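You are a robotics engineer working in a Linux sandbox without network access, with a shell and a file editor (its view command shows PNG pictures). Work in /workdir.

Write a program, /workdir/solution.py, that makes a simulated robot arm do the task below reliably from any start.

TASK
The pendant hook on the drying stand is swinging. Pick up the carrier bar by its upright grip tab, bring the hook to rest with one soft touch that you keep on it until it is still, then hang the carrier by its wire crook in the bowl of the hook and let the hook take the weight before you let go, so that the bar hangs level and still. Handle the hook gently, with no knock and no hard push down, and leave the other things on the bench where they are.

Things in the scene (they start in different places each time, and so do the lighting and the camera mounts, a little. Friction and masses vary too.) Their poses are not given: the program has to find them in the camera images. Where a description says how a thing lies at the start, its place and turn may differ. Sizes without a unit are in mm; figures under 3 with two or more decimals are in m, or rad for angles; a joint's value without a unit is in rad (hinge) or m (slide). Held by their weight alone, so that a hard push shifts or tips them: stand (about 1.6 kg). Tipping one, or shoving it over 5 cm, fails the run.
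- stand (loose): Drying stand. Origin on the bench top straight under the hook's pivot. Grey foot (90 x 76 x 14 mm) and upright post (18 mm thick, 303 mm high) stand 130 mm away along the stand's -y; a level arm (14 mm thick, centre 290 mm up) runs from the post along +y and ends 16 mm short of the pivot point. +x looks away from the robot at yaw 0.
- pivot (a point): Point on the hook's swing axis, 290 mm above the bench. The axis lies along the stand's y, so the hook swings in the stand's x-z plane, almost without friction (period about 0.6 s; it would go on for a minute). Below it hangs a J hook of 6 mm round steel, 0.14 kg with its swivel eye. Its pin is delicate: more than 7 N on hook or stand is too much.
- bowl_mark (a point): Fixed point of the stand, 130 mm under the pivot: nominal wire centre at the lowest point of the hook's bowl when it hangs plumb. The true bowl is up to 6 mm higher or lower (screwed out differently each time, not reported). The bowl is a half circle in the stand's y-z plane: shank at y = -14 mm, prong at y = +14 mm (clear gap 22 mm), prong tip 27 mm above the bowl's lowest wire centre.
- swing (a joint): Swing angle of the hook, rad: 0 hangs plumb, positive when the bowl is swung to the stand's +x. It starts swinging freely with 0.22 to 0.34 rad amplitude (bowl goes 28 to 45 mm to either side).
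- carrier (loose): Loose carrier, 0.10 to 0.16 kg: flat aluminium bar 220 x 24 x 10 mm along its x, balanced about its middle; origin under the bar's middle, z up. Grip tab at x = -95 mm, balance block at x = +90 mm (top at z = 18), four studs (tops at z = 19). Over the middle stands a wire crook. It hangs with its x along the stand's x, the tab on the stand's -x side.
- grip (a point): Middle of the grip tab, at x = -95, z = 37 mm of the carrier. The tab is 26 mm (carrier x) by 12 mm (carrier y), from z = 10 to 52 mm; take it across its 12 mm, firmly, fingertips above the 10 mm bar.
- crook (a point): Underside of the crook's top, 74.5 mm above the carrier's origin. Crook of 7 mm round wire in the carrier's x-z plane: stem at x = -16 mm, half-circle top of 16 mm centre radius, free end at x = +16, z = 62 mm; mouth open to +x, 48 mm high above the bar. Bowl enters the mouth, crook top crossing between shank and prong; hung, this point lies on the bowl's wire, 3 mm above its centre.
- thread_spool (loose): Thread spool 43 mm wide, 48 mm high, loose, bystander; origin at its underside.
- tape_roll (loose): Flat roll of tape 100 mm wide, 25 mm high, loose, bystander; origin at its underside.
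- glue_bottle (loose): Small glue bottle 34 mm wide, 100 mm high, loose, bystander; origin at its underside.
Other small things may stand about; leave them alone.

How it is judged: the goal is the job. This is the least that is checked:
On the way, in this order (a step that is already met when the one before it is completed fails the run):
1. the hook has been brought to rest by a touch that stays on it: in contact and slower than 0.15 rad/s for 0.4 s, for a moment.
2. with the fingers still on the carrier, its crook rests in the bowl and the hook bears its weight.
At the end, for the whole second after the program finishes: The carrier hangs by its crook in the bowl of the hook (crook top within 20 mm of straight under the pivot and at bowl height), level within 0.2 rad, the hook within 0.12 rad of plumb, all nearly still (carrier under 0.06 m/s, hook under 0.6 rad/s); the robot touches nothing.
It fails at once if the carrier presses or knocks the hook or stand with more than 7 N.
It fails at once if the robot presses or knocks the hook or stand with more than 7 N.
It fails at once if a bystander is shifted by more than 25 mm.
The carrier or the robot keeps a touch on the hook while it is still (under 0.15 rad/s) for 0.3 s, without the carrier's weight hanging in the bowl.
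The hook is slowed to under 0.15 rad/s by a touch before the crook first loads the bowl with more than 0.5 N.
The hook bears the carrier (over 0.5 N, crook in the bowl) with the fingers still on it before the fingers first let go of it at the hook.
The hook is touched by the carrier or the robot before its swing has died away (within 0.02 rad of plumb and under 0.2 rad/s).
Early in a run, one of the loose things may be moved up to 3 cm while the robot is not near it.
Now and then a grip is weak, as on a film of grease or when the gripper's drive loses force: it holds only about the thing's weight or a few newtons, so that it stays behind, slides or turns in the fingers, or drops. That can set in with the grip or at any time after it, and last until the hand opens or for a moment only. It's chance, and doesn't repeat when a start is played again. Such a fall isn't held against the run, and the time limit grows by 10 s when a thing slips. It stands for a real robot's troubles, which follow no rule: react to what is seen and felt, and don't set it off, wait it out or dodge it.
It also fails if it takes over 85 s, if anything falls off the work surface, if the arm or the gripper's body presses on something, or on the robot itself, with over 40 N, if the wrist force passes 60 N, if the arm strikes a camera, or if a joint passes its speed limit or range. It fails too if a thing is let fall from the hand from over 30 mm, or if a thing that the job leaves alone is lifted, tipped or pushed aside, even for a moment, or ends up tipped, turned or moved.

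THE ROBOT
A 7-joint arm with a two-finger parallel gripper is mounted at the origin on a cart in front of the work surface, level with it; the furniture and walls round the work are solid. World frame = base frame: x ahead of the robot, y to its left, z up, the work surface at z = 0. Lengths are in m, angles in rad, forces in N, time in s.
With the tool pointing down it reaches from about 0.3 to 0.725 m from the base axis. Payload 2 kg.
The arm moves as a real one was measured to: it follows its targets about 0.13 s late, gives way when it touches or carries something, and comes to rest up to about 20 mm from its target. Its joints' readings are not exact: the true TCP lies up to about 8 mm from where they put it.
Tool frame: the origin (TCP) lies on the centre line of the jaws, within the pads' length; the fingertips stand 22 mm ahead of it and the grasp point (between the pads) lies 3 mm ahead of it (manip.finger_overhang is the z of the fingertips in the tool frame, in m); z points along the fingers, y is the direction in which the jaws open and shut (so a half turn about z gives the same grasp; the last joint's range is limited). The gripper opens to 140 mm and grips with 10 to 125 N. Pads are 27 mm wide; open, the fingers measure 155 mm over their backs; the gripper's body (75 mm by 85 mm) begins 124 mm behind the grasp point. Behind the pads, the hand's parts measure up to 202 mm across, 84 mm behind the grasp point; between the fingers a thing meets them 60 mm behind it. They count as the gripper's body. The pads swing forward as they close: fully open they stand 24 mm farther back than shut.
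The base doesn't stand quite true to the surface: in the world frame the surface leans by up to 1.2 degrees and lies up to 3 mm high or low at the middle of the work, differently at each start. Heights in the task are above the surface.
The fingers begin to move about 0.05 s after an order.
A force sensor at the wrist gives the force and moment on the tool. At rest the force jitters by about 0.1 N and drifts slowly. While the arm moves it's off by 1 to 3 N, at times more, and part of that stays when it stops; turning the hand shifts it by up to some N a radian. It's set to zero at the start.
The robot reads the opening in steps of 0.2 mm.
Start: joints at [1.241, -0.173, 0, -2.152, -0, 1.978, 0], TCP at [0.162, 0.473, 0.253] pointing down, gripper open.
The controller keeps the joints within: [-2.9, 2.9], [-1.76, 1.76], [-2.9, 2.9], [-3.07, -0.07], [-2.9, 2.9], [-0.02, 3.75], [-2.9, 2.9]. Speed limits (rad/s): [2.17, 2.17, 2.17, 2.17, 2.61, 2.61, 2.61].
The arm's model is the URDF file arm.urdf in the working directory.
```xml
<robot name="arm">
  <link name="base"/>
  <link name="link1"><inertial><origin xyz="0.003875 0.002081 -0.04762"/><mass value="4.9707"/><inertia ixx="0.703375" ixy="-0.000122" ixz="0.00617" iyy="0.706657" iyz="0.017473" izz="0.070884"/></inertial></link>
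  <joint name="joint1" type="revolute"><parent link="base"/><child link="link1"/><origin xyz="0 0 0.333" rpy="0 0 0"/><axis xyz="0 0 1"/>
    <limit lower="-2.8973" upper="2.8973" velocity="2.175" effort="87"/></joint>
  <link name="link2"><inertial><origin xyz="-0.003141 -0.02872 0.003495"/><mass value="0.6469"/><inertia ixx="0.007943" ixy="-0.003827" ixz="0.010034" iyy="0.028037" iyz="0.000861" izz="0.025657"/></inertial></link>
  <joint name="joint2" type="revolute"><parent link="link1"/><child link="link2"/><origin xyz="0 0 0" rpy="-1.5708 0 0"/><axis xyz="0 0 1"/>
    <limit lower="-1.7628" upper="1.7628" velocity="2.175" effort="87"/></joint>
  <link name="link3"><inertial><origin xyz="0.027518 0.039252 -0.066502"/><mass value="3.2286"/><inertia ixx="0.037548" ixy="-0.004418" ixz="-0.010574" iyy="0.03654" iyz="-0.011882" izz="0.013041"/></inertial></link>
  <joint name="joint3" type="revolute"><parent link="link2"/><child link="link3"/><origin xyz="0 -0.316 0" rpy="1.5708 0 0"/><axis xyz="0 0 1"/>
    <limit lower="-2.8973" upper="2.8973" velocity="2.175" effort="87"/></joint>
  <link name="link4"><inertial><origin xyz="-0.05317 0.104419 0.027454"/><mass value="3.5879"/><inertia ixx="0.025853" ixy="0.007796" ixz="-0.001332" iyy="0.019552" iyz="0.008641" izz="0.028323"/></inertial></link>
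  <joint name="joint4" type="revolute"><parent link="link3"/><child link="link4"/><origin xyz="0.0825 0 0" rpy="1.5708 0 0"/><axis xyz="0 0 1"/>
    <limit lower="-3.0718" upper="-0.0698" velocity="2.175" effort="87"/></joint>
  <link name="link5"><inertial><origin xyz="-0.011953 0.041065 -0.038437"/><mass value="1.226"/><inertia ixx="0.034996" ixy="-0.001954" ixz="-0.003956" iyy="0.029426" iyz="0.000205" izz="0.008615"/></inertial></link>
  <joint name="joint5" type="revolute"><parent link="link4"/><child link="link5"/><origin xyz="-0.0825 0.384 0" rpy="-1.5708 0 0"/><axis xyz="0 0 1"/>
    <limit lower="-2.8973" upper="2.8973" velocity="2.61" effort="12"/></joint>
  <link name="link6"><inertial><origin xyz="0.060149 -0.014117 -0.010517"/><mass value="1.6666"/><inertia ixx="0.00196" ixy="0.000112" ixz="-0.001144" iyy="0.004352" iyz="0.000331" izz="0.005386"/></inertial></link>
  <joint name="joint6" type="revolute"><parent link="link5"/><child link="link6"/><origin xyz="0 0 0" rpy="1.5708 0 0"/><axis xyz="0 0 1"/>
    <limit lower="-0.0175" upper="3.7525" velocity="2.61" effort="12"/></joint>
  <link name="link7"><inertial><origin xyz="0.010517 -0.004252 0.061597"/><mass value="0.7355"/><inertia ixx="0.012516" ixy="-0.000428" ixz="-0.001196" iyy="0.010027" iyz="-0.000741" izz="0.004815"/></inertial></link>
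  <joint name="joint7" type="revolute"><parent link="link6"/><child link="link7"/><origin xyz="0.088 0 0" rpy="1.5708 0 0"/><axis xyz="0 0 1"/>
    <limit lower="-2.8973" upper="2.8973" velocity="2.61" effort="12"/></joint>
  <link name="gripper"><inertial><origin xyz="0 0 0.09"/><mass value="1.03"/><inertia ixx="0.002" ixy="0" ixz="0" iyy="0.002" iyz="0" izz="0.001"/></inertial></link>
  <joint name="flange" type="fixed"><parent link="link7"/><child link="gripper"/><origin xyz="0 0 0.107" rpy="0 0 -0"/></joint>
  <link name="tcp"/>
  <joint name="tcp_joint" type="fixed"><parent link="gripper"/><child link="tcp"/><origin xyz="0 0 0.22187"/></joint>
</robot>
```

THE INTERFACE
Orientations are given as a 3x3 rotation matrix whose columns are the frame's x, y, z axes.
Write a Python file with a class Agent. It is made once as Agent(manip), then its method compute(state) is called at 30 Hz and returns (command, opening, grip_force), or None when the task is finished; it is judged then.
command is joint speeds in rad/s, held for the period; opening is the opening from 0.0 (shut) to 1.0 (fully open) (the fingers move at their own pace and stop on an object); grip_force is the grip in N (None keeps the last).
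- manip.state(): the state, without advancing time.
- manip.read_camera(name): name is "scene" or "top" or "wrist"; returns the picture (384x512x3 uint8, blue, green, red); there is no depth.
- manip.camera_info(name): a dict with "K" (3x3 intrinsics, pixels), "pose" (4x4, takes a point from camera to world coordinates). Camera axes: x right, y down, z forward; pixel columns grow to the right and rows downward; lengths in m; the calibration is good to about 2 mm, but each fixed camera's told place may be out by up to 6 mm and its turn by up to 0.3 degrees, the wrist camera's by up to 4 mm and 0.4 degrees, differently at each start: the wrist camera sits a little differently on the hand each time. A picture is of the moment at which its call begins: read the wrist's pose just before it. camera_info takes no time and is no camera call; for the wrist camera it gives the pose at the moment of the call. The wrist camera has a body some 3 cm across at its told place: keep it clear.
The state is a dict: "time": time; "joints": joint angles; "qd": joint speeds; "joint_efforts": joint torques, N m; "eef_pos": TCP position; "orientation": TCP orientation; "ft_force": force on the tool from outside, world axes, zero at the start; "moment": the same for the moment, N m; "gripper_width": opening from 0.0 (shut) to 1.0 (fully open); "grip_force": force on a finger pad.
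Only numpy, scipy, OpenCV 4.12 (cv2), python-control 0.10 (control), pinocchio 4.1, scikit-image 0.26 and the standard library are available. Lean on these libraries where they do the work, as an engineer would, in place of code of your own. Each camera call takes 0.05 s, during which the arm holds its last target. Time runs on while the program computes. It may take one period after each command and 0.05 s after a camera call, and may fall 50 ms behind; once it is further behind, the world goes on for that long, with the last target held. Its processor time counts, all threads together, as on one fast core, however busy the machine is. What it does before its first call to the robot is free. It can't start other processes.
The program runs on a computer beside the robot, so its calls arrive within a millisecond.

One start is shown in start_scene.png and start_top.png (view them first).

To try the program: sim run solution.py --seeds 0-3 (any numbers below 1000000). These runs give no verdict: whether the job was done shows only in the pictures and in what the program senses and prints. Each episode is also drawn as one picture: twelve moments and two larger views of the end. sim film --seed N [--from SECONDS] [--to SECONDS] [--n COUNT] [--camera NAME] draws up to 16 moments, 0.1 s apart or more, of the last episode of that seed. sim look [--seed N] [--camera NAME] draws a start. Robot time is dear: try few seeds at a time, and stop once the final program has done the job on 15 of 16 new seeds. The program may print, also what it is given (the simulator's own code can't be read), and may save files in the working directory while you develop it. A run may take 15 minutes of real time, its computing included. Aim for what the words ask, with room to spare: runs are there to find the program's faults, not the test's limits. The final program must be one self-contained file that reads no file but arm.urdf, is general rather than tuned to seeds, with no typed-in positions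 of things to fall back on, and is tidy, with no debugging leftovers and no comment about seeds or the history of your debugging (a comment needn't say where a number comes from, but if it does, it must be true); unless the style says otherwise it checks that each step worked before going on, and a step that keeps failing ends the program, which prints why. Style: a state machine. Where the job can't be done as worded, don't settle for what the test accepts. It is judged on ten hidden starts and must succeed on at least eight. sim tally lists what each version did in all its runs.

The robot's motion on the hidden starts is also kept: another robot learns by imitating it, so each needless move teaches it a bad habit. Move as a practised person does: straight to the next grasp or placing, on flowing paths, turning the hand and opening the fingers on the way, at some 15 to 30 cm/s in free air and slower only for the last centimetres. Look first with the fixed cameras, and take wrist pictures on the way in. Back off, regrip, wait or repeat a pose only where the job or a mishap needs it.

View /workdir/start_scene.png

View /workdir/start_top.png

```bash
cd /workdir; ls -la; sim --help; sim run --help; sim look --help; sim film --help; nproc; python3 -V
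```

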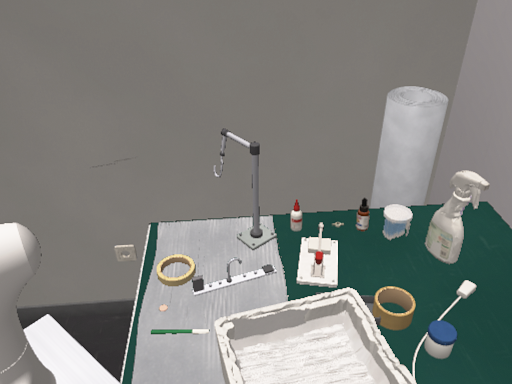

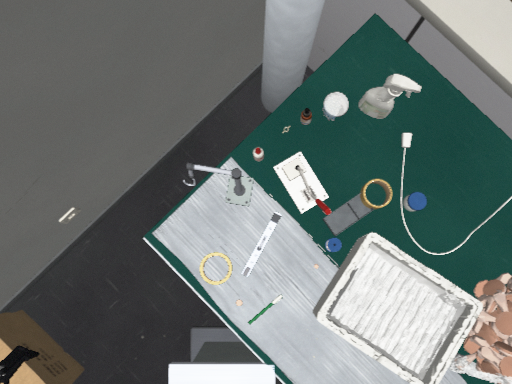

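```text
total 524
drwxr-xr-x  3 agent agent   4096 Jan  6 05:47 .
drwxr-xr-x 23 root  root    4096 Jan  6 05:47 ..
-rw-r--r--  1 agent agent   3564 Jan  1  1970 arm.urdf
drwxr-xr-x  2 agent agent   4096 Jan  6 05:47 pics
-rw-r--r--  1 agent agent 211982 Jan  1  1970 start_scene.png
-rw-r--r--  1 agent agent 304653 Jan  1  1970 start_top.png
usage: sim [-h] {run,look,film,tally} ...

positional arguments:
  {run,look,film,tally}

options:
  -h, --help            show this help message and exit
usage: sim run [-h] [--seeds SEEDS] [--film] program

positional arguments:
  program

options:
  -h, --help     show this help message and exit
  --seeds SEEDS
  --film
usage: sim look [-h] [--seed SEED] [--camera CAMERA]

options:
  -h, --help       show this help message and exit
  --seed SEED
  --camera CAMERA
usage: sim film [-h] [--seed SEED] [--from START] [--to STOP] [--n N]
                [--camera CAMERA]

options:
  -h, --help       show this help message and exit
  --seed SEED
  --from START
  --to STOP
  --n N
  --camera CAMERA
4
Python 3.13.15
```

```bash
cd /workdir; ls pics; for s in 0 1 2 3; do for c in scene top wrist; do sim look --seed $s --camera $c; done; done; ls pics; sim tally
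```

```text
picture: /workdir/pics/look_1.png
picture: /workdir/pics/look_2.png
picture: /workdir/pics/look_3.png
picture: /workdir/pics/look_4.png
picture: /workdir/pics/look_5.png
picture: /workdir/pics/look_6.png
picture: /workdir/pics/look_7.png
picture: /workdir/pics/look_8.png
picture: /workdir/pics/look_9.png
picture: /workdir/pics/look_10.png
picture: /workdir/pics/look_11.png
picture: /workdir/pics/look_12.png
look_1.png
look_10.png
look_11.png
look_12.png
look_2.png
look_3.png
look_4.png
look_5.png
look_6.png
look_7.png
look_8.png
look_9.png
no runs yet
```

```bash
cd /workdir; python3 -c "
import cv2,numpy as np
ims=[cv2.imread(f'pics/look_{i}.png') for i in range(1,13)]
print([i.shape for i in ims])
cv2.imwrite('m.png',np.vstack([np.hstack(ims[i*3:i*3+3]) for i in range(4)]))
"
```

View /workdir/m.png

```text
[(384, 512, 3), (384, 512, 3), (384, 512, 3), (384, 512, 3), (384, 512, 3), (384, 512, 3), (384, 512, 3), (384, 512, 3), (384, 512, 3), (384, 512, 3), (384, 512, 3), (384, 512, 3)]
```

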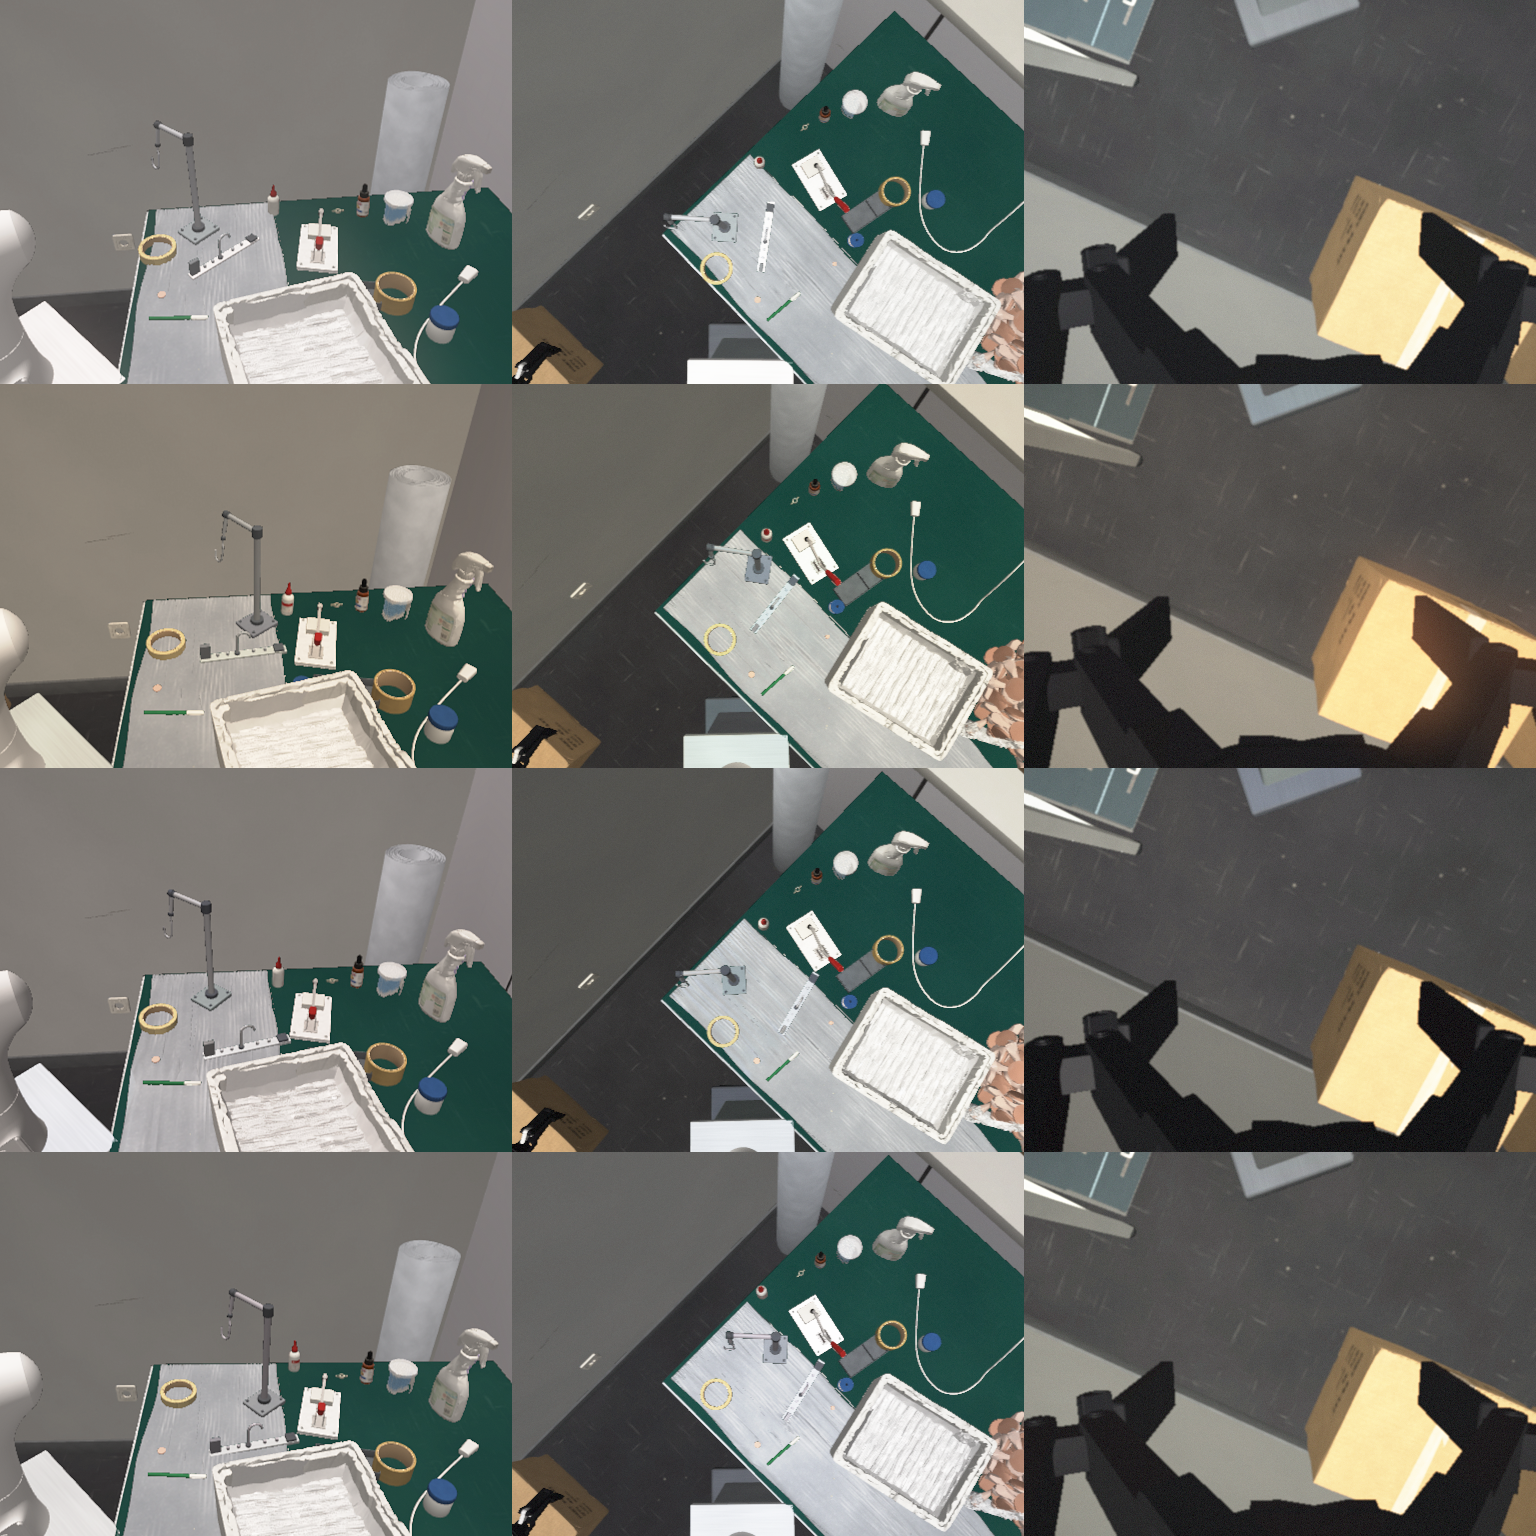

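```bash
cd /workdir; mkdir -p dev data; cat > dev/cap.py <<'E'
import numpy as np, pickle, time, os
class Agent:
    def __init__(s,m):
        s.m=m; s.fr=[]; s.n=0
        print([a for a in dir(m) if not a.startswith('_')], m.finger_overhang)
    def compute(s,st):
        m=s.m
        if s.n==0:
            np.set_printoptions(precision=4,suppress=True)
            print(st)
            for c in ['scene','top','wrist']: print(c,m.camera_info(c))
        for c in ['scene','top']:
            t=m.state()['time']; s.fr.append((c,t,m.camera_info(c),m.read_camera(c)))
        s.n+=1
        if s.n==6:
            k=len(os.listdir('/workdir/data'))
            pickle.dump(s.fr,open(f'/workdir/data/cap_{time.time():.3f}.pkl','wb'))
            print([round(f[1],3) for f in s.fr])
            return None
        return np.zeros(7),1.0,None
E
sim run dev/cap.py --seeds 0-3; ls data
```

```text
seed 0: ran (2.07 s)
  peaks (forces smoothed over 0.04 s; joint_speed as a share of its limit): {'wrist_N': 0.03, 'joint_speed': 0.0}
  printed:
    ['IKError', 'camera_info', 'finger_overhang', 'read_camera', 'state'] 0.022
    {'time': 0.0, 'joints': array([ 1.241 , -0.1737,  0.    , -2.1528, -0.    ,  1.9783,  0.    ]), 'qd': array([-0.0027, -0.001 , -0.0021,  0.0004,  0.0016,  0.0037,  0.0002]), 'joint_efforts': array([ -0.1057, -25.7686,  -0.3182,  23.9644,   0.634 ,   2.5778,
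            -0.0629]), 'eef_pos': array([0.1618, 0.4726, 0.2528]), 'orientation': array([[ 0.3239,  0.9461, -0.0003],
           [ 0.9461, -0.3239, -0.0008],
           [-0.0009,  0.    , -1.    ]]), 'ft_force': array([0., 0., 0.]), 'moment': array([-0.0014, -0.0009, -0.0021]), 'grip_force': 0.0, 'gripper_width': 1.0001214285714284}
    scene {'K': array([[449.9572,   0.    , 252.2019],
           [  0.    , 449.9572, 194.9092],
           [  0.    ,   0.    ,   1.    ]]), 'pose': array([[ 0.6432, -0.4562,  0.6149, -0.0755],
           [-0.7648, -0.3446,  0.5444, -0.7059],
           [-0.0365, -0.8204, -0.5706,  0.8002],
           [ 0.    ,  0.    ,  0.    ,  1.    ]])}
    top {'K': array([[476.8994,   0.    , 257.0818],
           [  0.    , 476.8994, 200.3791],
           [  0.    ,   0.    ,   1.    ]]), 'pose': array([[ 0.0026, -0.993 ,  0.1184,  0.4607],
           [-1.    , -0.0015,  0.0094, -0.0984],
           [-0.0092, -0.1184, -0.9929,  1.4898],
           [ 0.    ,  0.    ,  0.    ,  1.    ]])}
    wrist {'K': array([[361.1403,   0.    , 260.8789],
           [  0.    , 361.1403, 186.6818],
           [  0.    ,   0.    ,   1.    ]]), 'pose': array([[-0.9466,  0.3157,  0.0645,  0.1461],
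           [ 0.3223,  0.9274,  0.19  ,  0.4075],
           [ 0.0001,  0.2006, -0.9797,  0.4539],
           [ 0.    ,  0.    ,  0.    ,  1.    ]])}
    [0.0, 0.05, 0.133, 0.183, 0.267, 0.317, 0.4, 0.45, 0.533, 0.583, 0.667, 0.717]
seed 1: ran (2.07 s)
  peaks (forces smoothed over 0.04 s; joint_speed as a share of its limit): {'wrist_N': 0.03, 'joint_speed': 0.0}
  printed:
    ['IKError', 'camera_info', 'finger_overhang', 'read_camera', 'state'] 0.022
    {'time': 0.0, 'joints': array([ 1.241 , -0.1737,  0.    , -2.1528,  0.    ,  1.9783, -0.    ]), 'qd': array([-0.0022,  0.    ,  0.0028,  0.0023,  0.0017,  0.0023,  0.001 ]), 'joint_efforts': array([ -0.4181, -25.2679,  -0.6766,  24.0643,   0.6355,   2.622 ,
            -0.0616]), 'eef_pos': array([0.1618, 0.4726, 0.2528]), 'orientation': array([[ 0.3238,  0.9461, -0.0003],
           [ 0.9461, -0.3238, -0.0008],
           [-0.0009, -0.    , -1.    ]]), 'ft_force': array([0., 0., 0.]), 'moment': array([ 0.002 , -0.0047,  0.0014]), 'grip_force': 0.0, 'gripper_width': 1.0001214285714284}
    scene {'K': array([[449.9572,   0.    , 252.2019],
           [  0.    , 449.9572, 194.9092],
           [  0.    ,   0.    ,   1.    ]]), 'pose': array([[ 0.6504, -0.4496,  0.6123, -0.0462],
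           [-0.7595, -0.3705,  0.5347, -0.6777],
           [-0.0136, -0.8128, -0.5824,  0.8181],
           [ 0.    ,  0.    ,  0.    ,  1.    ]])}
    top {'K': array([[476.8994,   0.    , 257.0818],
           [  0.    , 476.8994, 200.3791],
           [  0.    ,   0.    ,   1.    ]]), 'pose': array([[-0.0191, -0.9968,  0.0777,  0.4846],
           [-0.9998,  0.0186, -0.0077, -0.0909],
           [ 0.0063, -0.0778, -0.9969,  1.4845],
           [ 0.    ,  0.    ,  0.    ,  1.    ]])}
    wrist {'K': array([[361.1403,   0.    , 260.8789],
           [  0.    , 361.1403, 186.6818],
           [  0.    ,   0.    ,   1.    ]]), 'pose': array([[-0.9466,  0.3157,  0.0645,  0.1461],
           [ 0.3223,  0.9274,  0.19  ,  0.4074],
           [ 0.0001,  0.2006, -0.9797,  0.4539],
           [ 0.    ,  0.    ,  0.    ,  1.    ]])}
    [0.0, 0.05, 0.133, 0.183, 0.267, 0.317, 0.4, 0.45, 0.533, 0.583, 0.667, 0.717]
seed 2: ran (2.07 s)
  peaks (forces smoothed over 0.04 s; joint_speed as a share of its limit): {'wrist_N': 0.02, 'joint_speed': 0.0}
  printed:
    ['IKError', 'camera_info', 'finger_overhang', 'read_camera', 'state'] 0.022
    {'time': 0.0, 'joints': array([ 1.241 , -0.1737, -0.    , -2.1528, -0.    ,  1.9783,  0.    ]), 'qd': array([ 0.0016,  0.0007,  0.002 , -0.0013,  0.0018,  0.0008,  0.0003]), 'joint_efforts': array([ -0.029 , -25.8788,  -0.2388,  23.9427,   0.6385,   2.5691,
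            -0.0739]), 'eef_pos': array([0.1618, 0.4726, 0.2528]), 'orientation': array([[ 0.3239,  0.9461, -0.0003],
           [ 0.9461, -0.3239, -0.0008],
           [-0.0009,  0.    , -1.    ]]), 'ft_force': array([0., 0., 0.]), 'moment': array([ 0.0005,  0.0027, -0.0015]), 'grip_force': 0.0, 'gripper_width': 1.0001214285714284}
    scene {'K': array([[449.9572,   0.    , 252.2019],
           [  0.    , 449.9572, 194.9092],
           [  0.    ,   0.    ,   1.    ]]), 'pose': array([[ 0.6537, -0.4346,  0.6195, -0.0833],
           [-0.7568, -0.3688,  0.5397, -0.7084],
           [-0.0061, -0.8216, -0.57  ,  0.8012],
           [ 0.    ,  0.    ,  0.    ,  1.    ]])}
    top {'K': array([[476.8994,   0.    , 257.0818],
           [  0.    , 476.8994, 200.3791],
           [  0.    ,   0.    ,   1.    ]]), 'pose': array([[-0.0292, -0.9925,  0.1187,  0.4409],
           [-0.9994,  0.0314,  0.0165, -0.121 ],
           [-0.0201, -0.1182, -0.9928,  1.51  ],
           [ 0.    ,  0.    ,  0.    ,  1.    ]])}
    wrist {'K': array([[361.1403,   0.    , 260.8789],
           [  0.    , 361.1403, 186.6818],
           [  0.    ,   0.    ,   1.    ]]), 'pose': array([[-0.9466,  0.3157,  0.0645,  0.1462],
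           [ 0.3223,  0.9274,  0.19  ,  0.4074],
           [ 0.0001,  0.2006, -0.9797,  0.4539],
           [ 0.    ,  0.    ,  0.    ,  1.    ]])}
    [0.0, 0.05, 0.133, 0.183, 0.267, 0.317, 0.4, 0.45, 0.533, 0.583, 0.667, 0.717]
seed 3: ran (2.07 s)
  peaks (forces smoothed over 0.04 s; joint_speed as a share of its limit): {'wrist_N': 0.03, 'joint_speed': 0.0}
  printed:
    ['IKError', 'camera_info', 'finger_overhang', 'read_camera', 'state'] 0.022
    {'time': 0.0, 'joints': array([ 1.241 , -0.1737, -0.0001, -2.1528,  0.    ,  1.9783,  0.    ]), 'qd': array([ 0.0003,  0.0014, -0.0006, -0.0011,  0.0003, -0.0015,  0.    ]), 'joint_efforts': array([  0.4476, -25.8019,   0.3186,  23.9453,   0.6577,   2.5802,
            -0.0636]), 'eef_pos': array([0.1618, 0.4726, 0.2528]), 'orientation': array([[ 0.3239,  0.9461, -0.0003],
           [ 0.9461, -0.3239, -0.0008],
           [-0.0009, -0.    , -1.    ]]), 'ft_force': array([0., 0., 0.]), 'moment': array([-0.0014, -0.0019, -0.0029]), 'grip_force': 0.0, 'gripper_width': 1.0001214285714284}
    scene {'K': array([[449.9572,   0.    , 252.2019],
           [  0.    , 449.9572, 194.9092],
           [  0.    ,   0.    ,   1.    ]]), 'pose': array([[ 0.6775, -0.3926,  0.622 , -0.0869],
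           [-0.7349, -0.3976,  0.5494, -0.6902],
           [ 0.0317, -0.8293, -0.5579,  0.7975],
           [ 0.    ,  0.    ,  0.    ,  1.    ]])}
    top {'K': array([[476.8994,   0.    , 257.0818],
           [  0.    , 476.8994, 200.3791],
           [  0.    ,   0.    ,   1.    ]]), 'pose': array([[-0.0123, -0.9925,  0.1215,  0.4317],
           [-0.9999,  0.0134,  0.0083, -0.1091],
           [-0.0098, -0.1214, -0.9926,  1.5007],
           [ 0.    ,  0.    ,  0.    ,  1.    ]])}
    wrist {'K': array([[361.1403,   0.    , 260.8789],
           [  0.    , 361.1403, 186.6818],
           [  0.    ,   0.    ,   1.    ]]), 'pose': array([[-0.9466,  0.3158,  0.0645,  0.1462],
           [ 0.3223,  0.9274,  0.19  ,  0.4074],
           [ 0.0002,  0.2006, -0.9797,  0.4539],
           [ 0.    ,  0.    ,  0.    ,  1.    ]])}
    [0.0, 0.05, 0.133, 0.183, 0.267, 0.317, 0.4, 0.45, 0.533, 0.583, 0.667, 0.717]
seed 0 drawn, picture: /workdir/pics/film_4_0.png
seed 1 drawn, picture: /workdir/pics/film_4_1.png
seed 2 drawn, picture: /workdir/pics/film_4_2.png
seed 3 drawn, picture: /workdir/pics/film_4_3.png
4 run
cap_1799214522.575.pkl
cap_1799214522.776.pkl
cap_1799214523.377.pkl
cap_1799214525.601.pkl
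```

```bash
cd /workdir; i=0; for f in data/cap_*; do mv $f data/s$i.pkl; i=$((i+1)); done; python3 -c "
import cv2,numpy as np,pickle
for i in range(4):
  fr=pickle.load(open(f'data/s{i}.pkl','rb')); print(fr[0][2]['pose'][:3,3])
rows=[]
for i in (0,1):
  fr=pickle.load(open(f'data/s{i}.pkl','rb'))
  a=cv2.resize(fr[0][3][110:300,130:310],None,fx=4.5,fy=4.5,interpolation=cv2.INTER_CUBIC)
  b=cv2.resize(fr[1][3][120:310,135:315],None,fx=4.5,fy=4.5,interpolation=cv2.INTER_CUBIC)
  rows.append(np.hstack([a,b]))
cv2.imwrite('m.png',np.vstack(rows))
"
```

View /workdir/m.png

View /workdir/pics/film_4_0.png

```text
[-0.08690758 -0.69020729  0.79749828]
[-0.0755018  -0.70588132  0.80022274]
[-0.04615321 -0.67766372  0.81807997]
[-0.08328716 -0.70843271  0.80121026]
```

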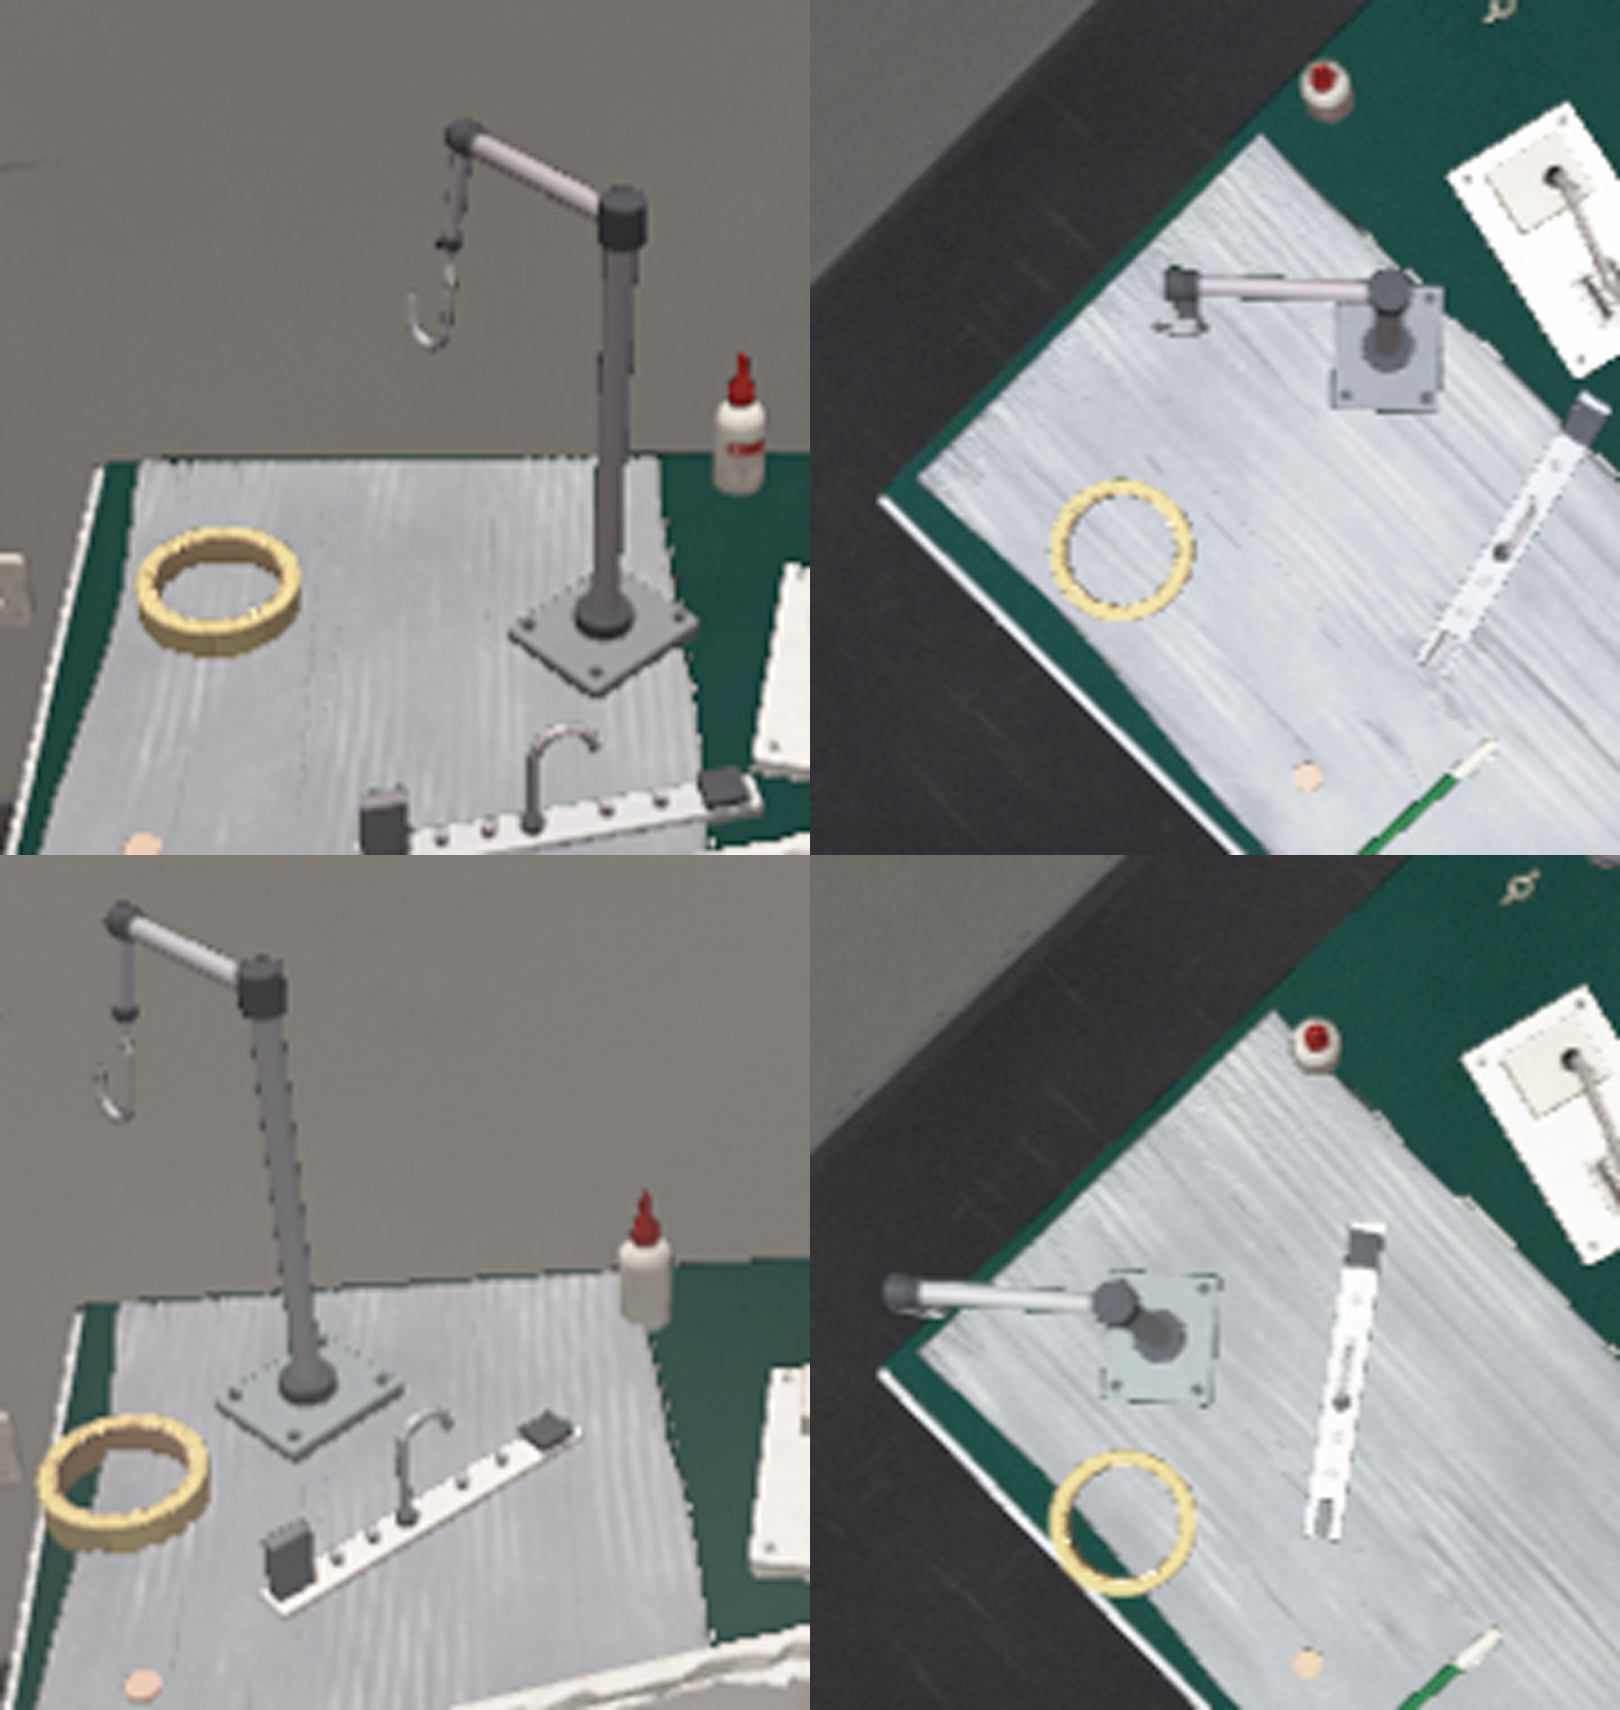

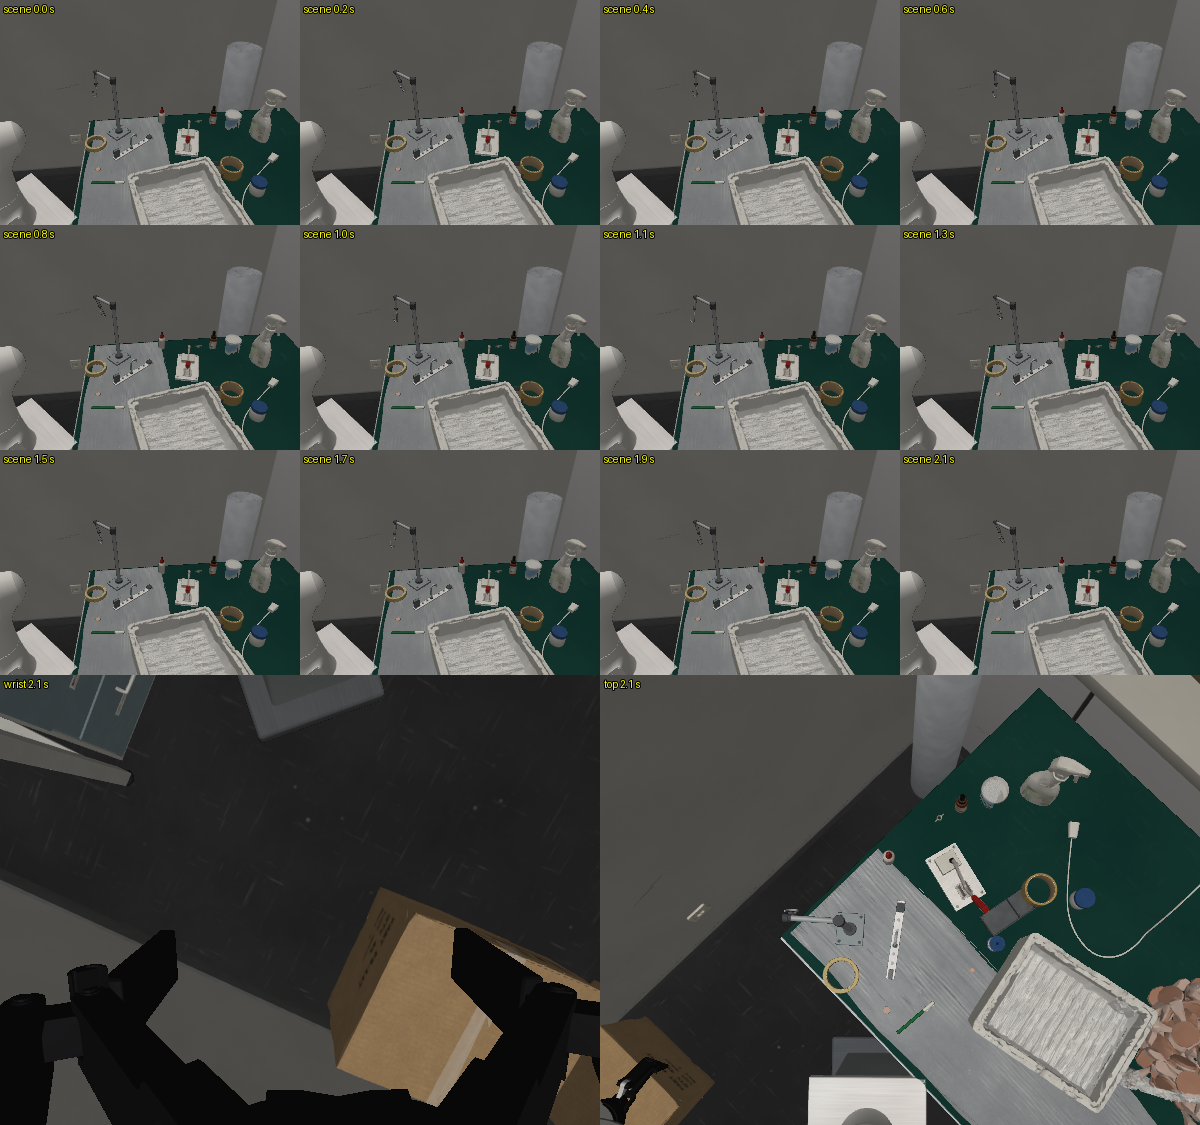

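```bash
cd /workdir; cd data; mv s0.pkl t; mv s1.pkl s0.pkl; mv s2.pkl s1.pkl; mv s3.pkl s2.pkl; mv t s3.pkl; cd ..
cat > dev/cap.py <<'E'
import numpy as np, pickle
class Agent:
    def __init__(s,m):
        s.m=m; s.fr=[]; s.n=0
    def compute(s,st):
        m=s.m
        for c in ['scene','top']:
            t=m.state()['time']; s.fr.append((c,t,m.camera_info(c),m.read_camera(c)))
        s.n+=1
        if s.n==6:
            k='%d'%(abs(s.fr[0][2]['pose'][0,3])*1e7)
            pickle.dump(s.fr,open(f'/workdir/data/cap_{k}.pkl','wb'))
            print('ID',k)
            return None
        return np.zeros(7),1.0,None
E
sim run dev/cap.py --seeds 4-11 > log.txt; awk '/^seed .*ran/{s=$2; sub(":","",s)} /ID/{print "mv data/cap_"$2".pkl data/s"s".pkl"}' log.txt | sh; ls data
python3 -c "
import cv2,numpy as np,pickle
rows=[]
for i in range(12):
  fr=pickle.load(open(f'data/s{i}.pkl','rb'))
  a=cv2.resize(fr[0][3][90:320,120:330],None,fx=1.5,fy=1.5,interpolation=cv2.INTER_CUBIC)
  b=cv2.resize(fr[1][3][100:330,120:330],None,fx=1.5,fy=1.5,interpolation=cv2.INTER_CUBIC)
  rows.append(np.hstack([a,b]))
cv2.imwrite('m.png',np.vstack([np.hstack(rows[i*3:i*3+3]) for i in range(4)]))
"
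```

View /workdir/m.png

```text
s0.pkl
s1.pkl
s10.pkl
s11.pkl
s2.pkl
s3.pkl
s4.pkl
s5.pkl
s6.pkl
s7.pkl
s8.pkl
s9.pkl
```

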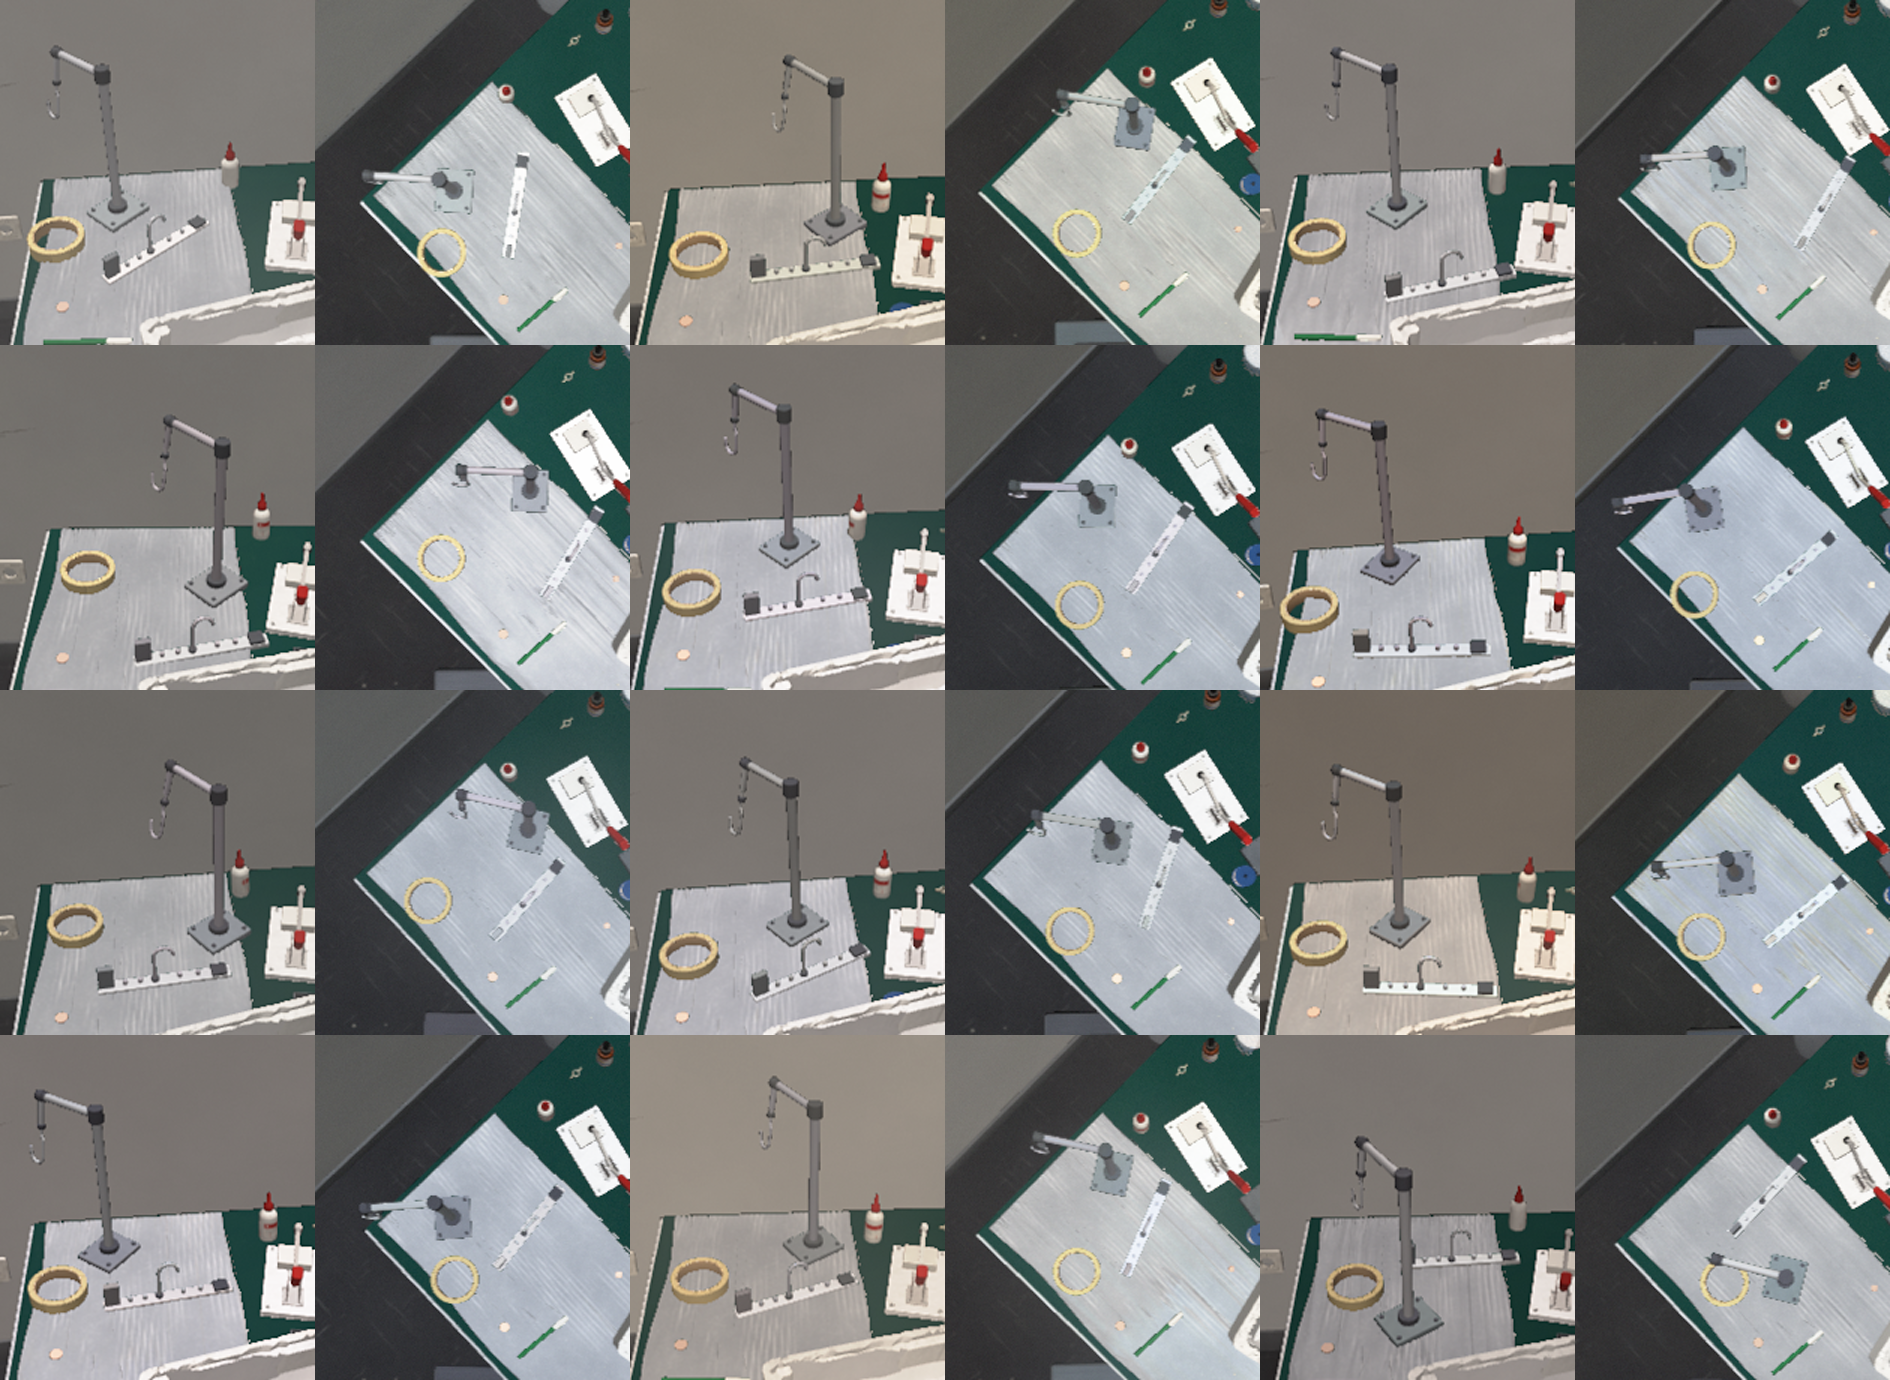

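```bash
cd /workdir; for s in $(seq 12 59); do f=$(sim look --seed $s --camera top | awk '{print $2}'); cp $f data/top_$s.png; done; python3 -c "
import cv2,numpy as np
r=[]
for s in range(12,60):
  a=cv2.imread(f'data/top_{s}.png')[110:340,130:360].copy(); cv2.putText(a,str(s),(3,15),0,.5,(0,255,255)); r.append(a)
cv2.imwrite('m.png',np.vstack([np.hstack(r[i*8:i*8+8]) for i in range(6)]))
"
```

View /workdir/m.png

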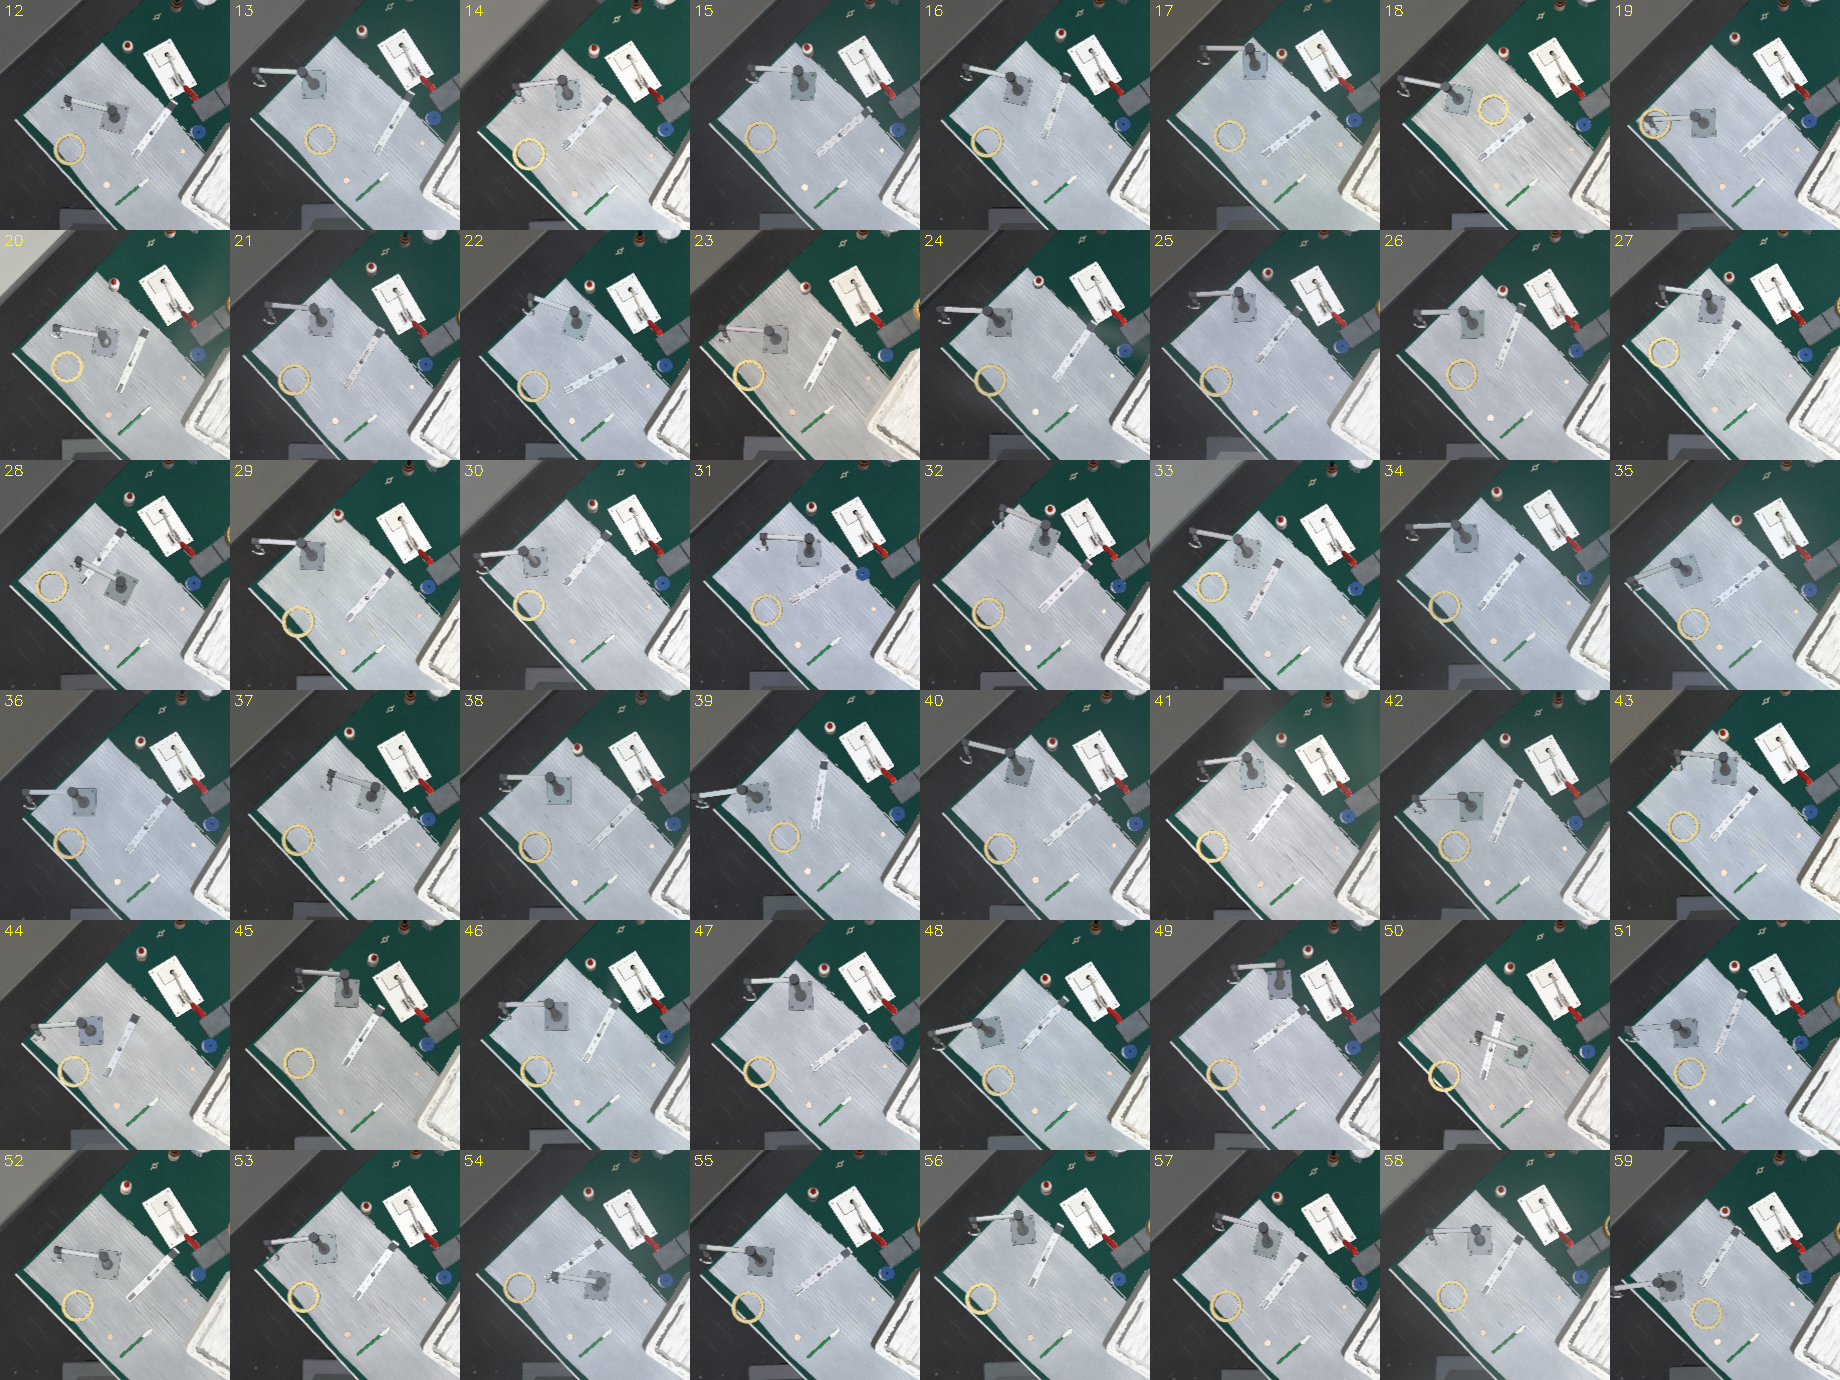

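```bash
cd /workdir; cat > dev/tri.py <<'E'
import numpy as np,pickle
fr=pickle.load(open('data/s0.pkl','rb'))
def tri(a,b):
    A=np.zeros((3,3));B=np.zeros(3);L=[]
    for f,p in ((fr[0],a),(fr[1],b)):
        T=f[2]['pose'];d=T[:3,:3]@np.linalg.solve(f[2]['K'],[p[0]-.5,p[1]-.5,1]);d/=np.linalg.norm(d)
        P=np.eye(3)-np.outer(d,d);A+=P;B+=P@T[:3,3];L.append((P,T[:3,3]))
    x=np.linalg.solve(A,B);return x.round(4),np.linalg.norm(L[0][0]@(x-L[0][1])).round(4)
print(tri((157.1,124.4),(155,217.3)),tri((188.2,139.3),(202.8,220)),tri((194,262),(249,267.3)),tri((251.1,237.3),(258.3,206.7)),sep='\n')
E
python3 dev/tri.py
```

```text
(array([0.5596, 0.1706, 0.3007]), np.float64(0.0013))
(array([0.554 , 0.0505, 0.2976]), np.float64(0.0004))
(array([ 0.4314, -0.0589,  0.0498]), np.float64(0.0011))
(array([ 0.616 , -0.0848,  0.0181]), np.float64(0.0027))
```

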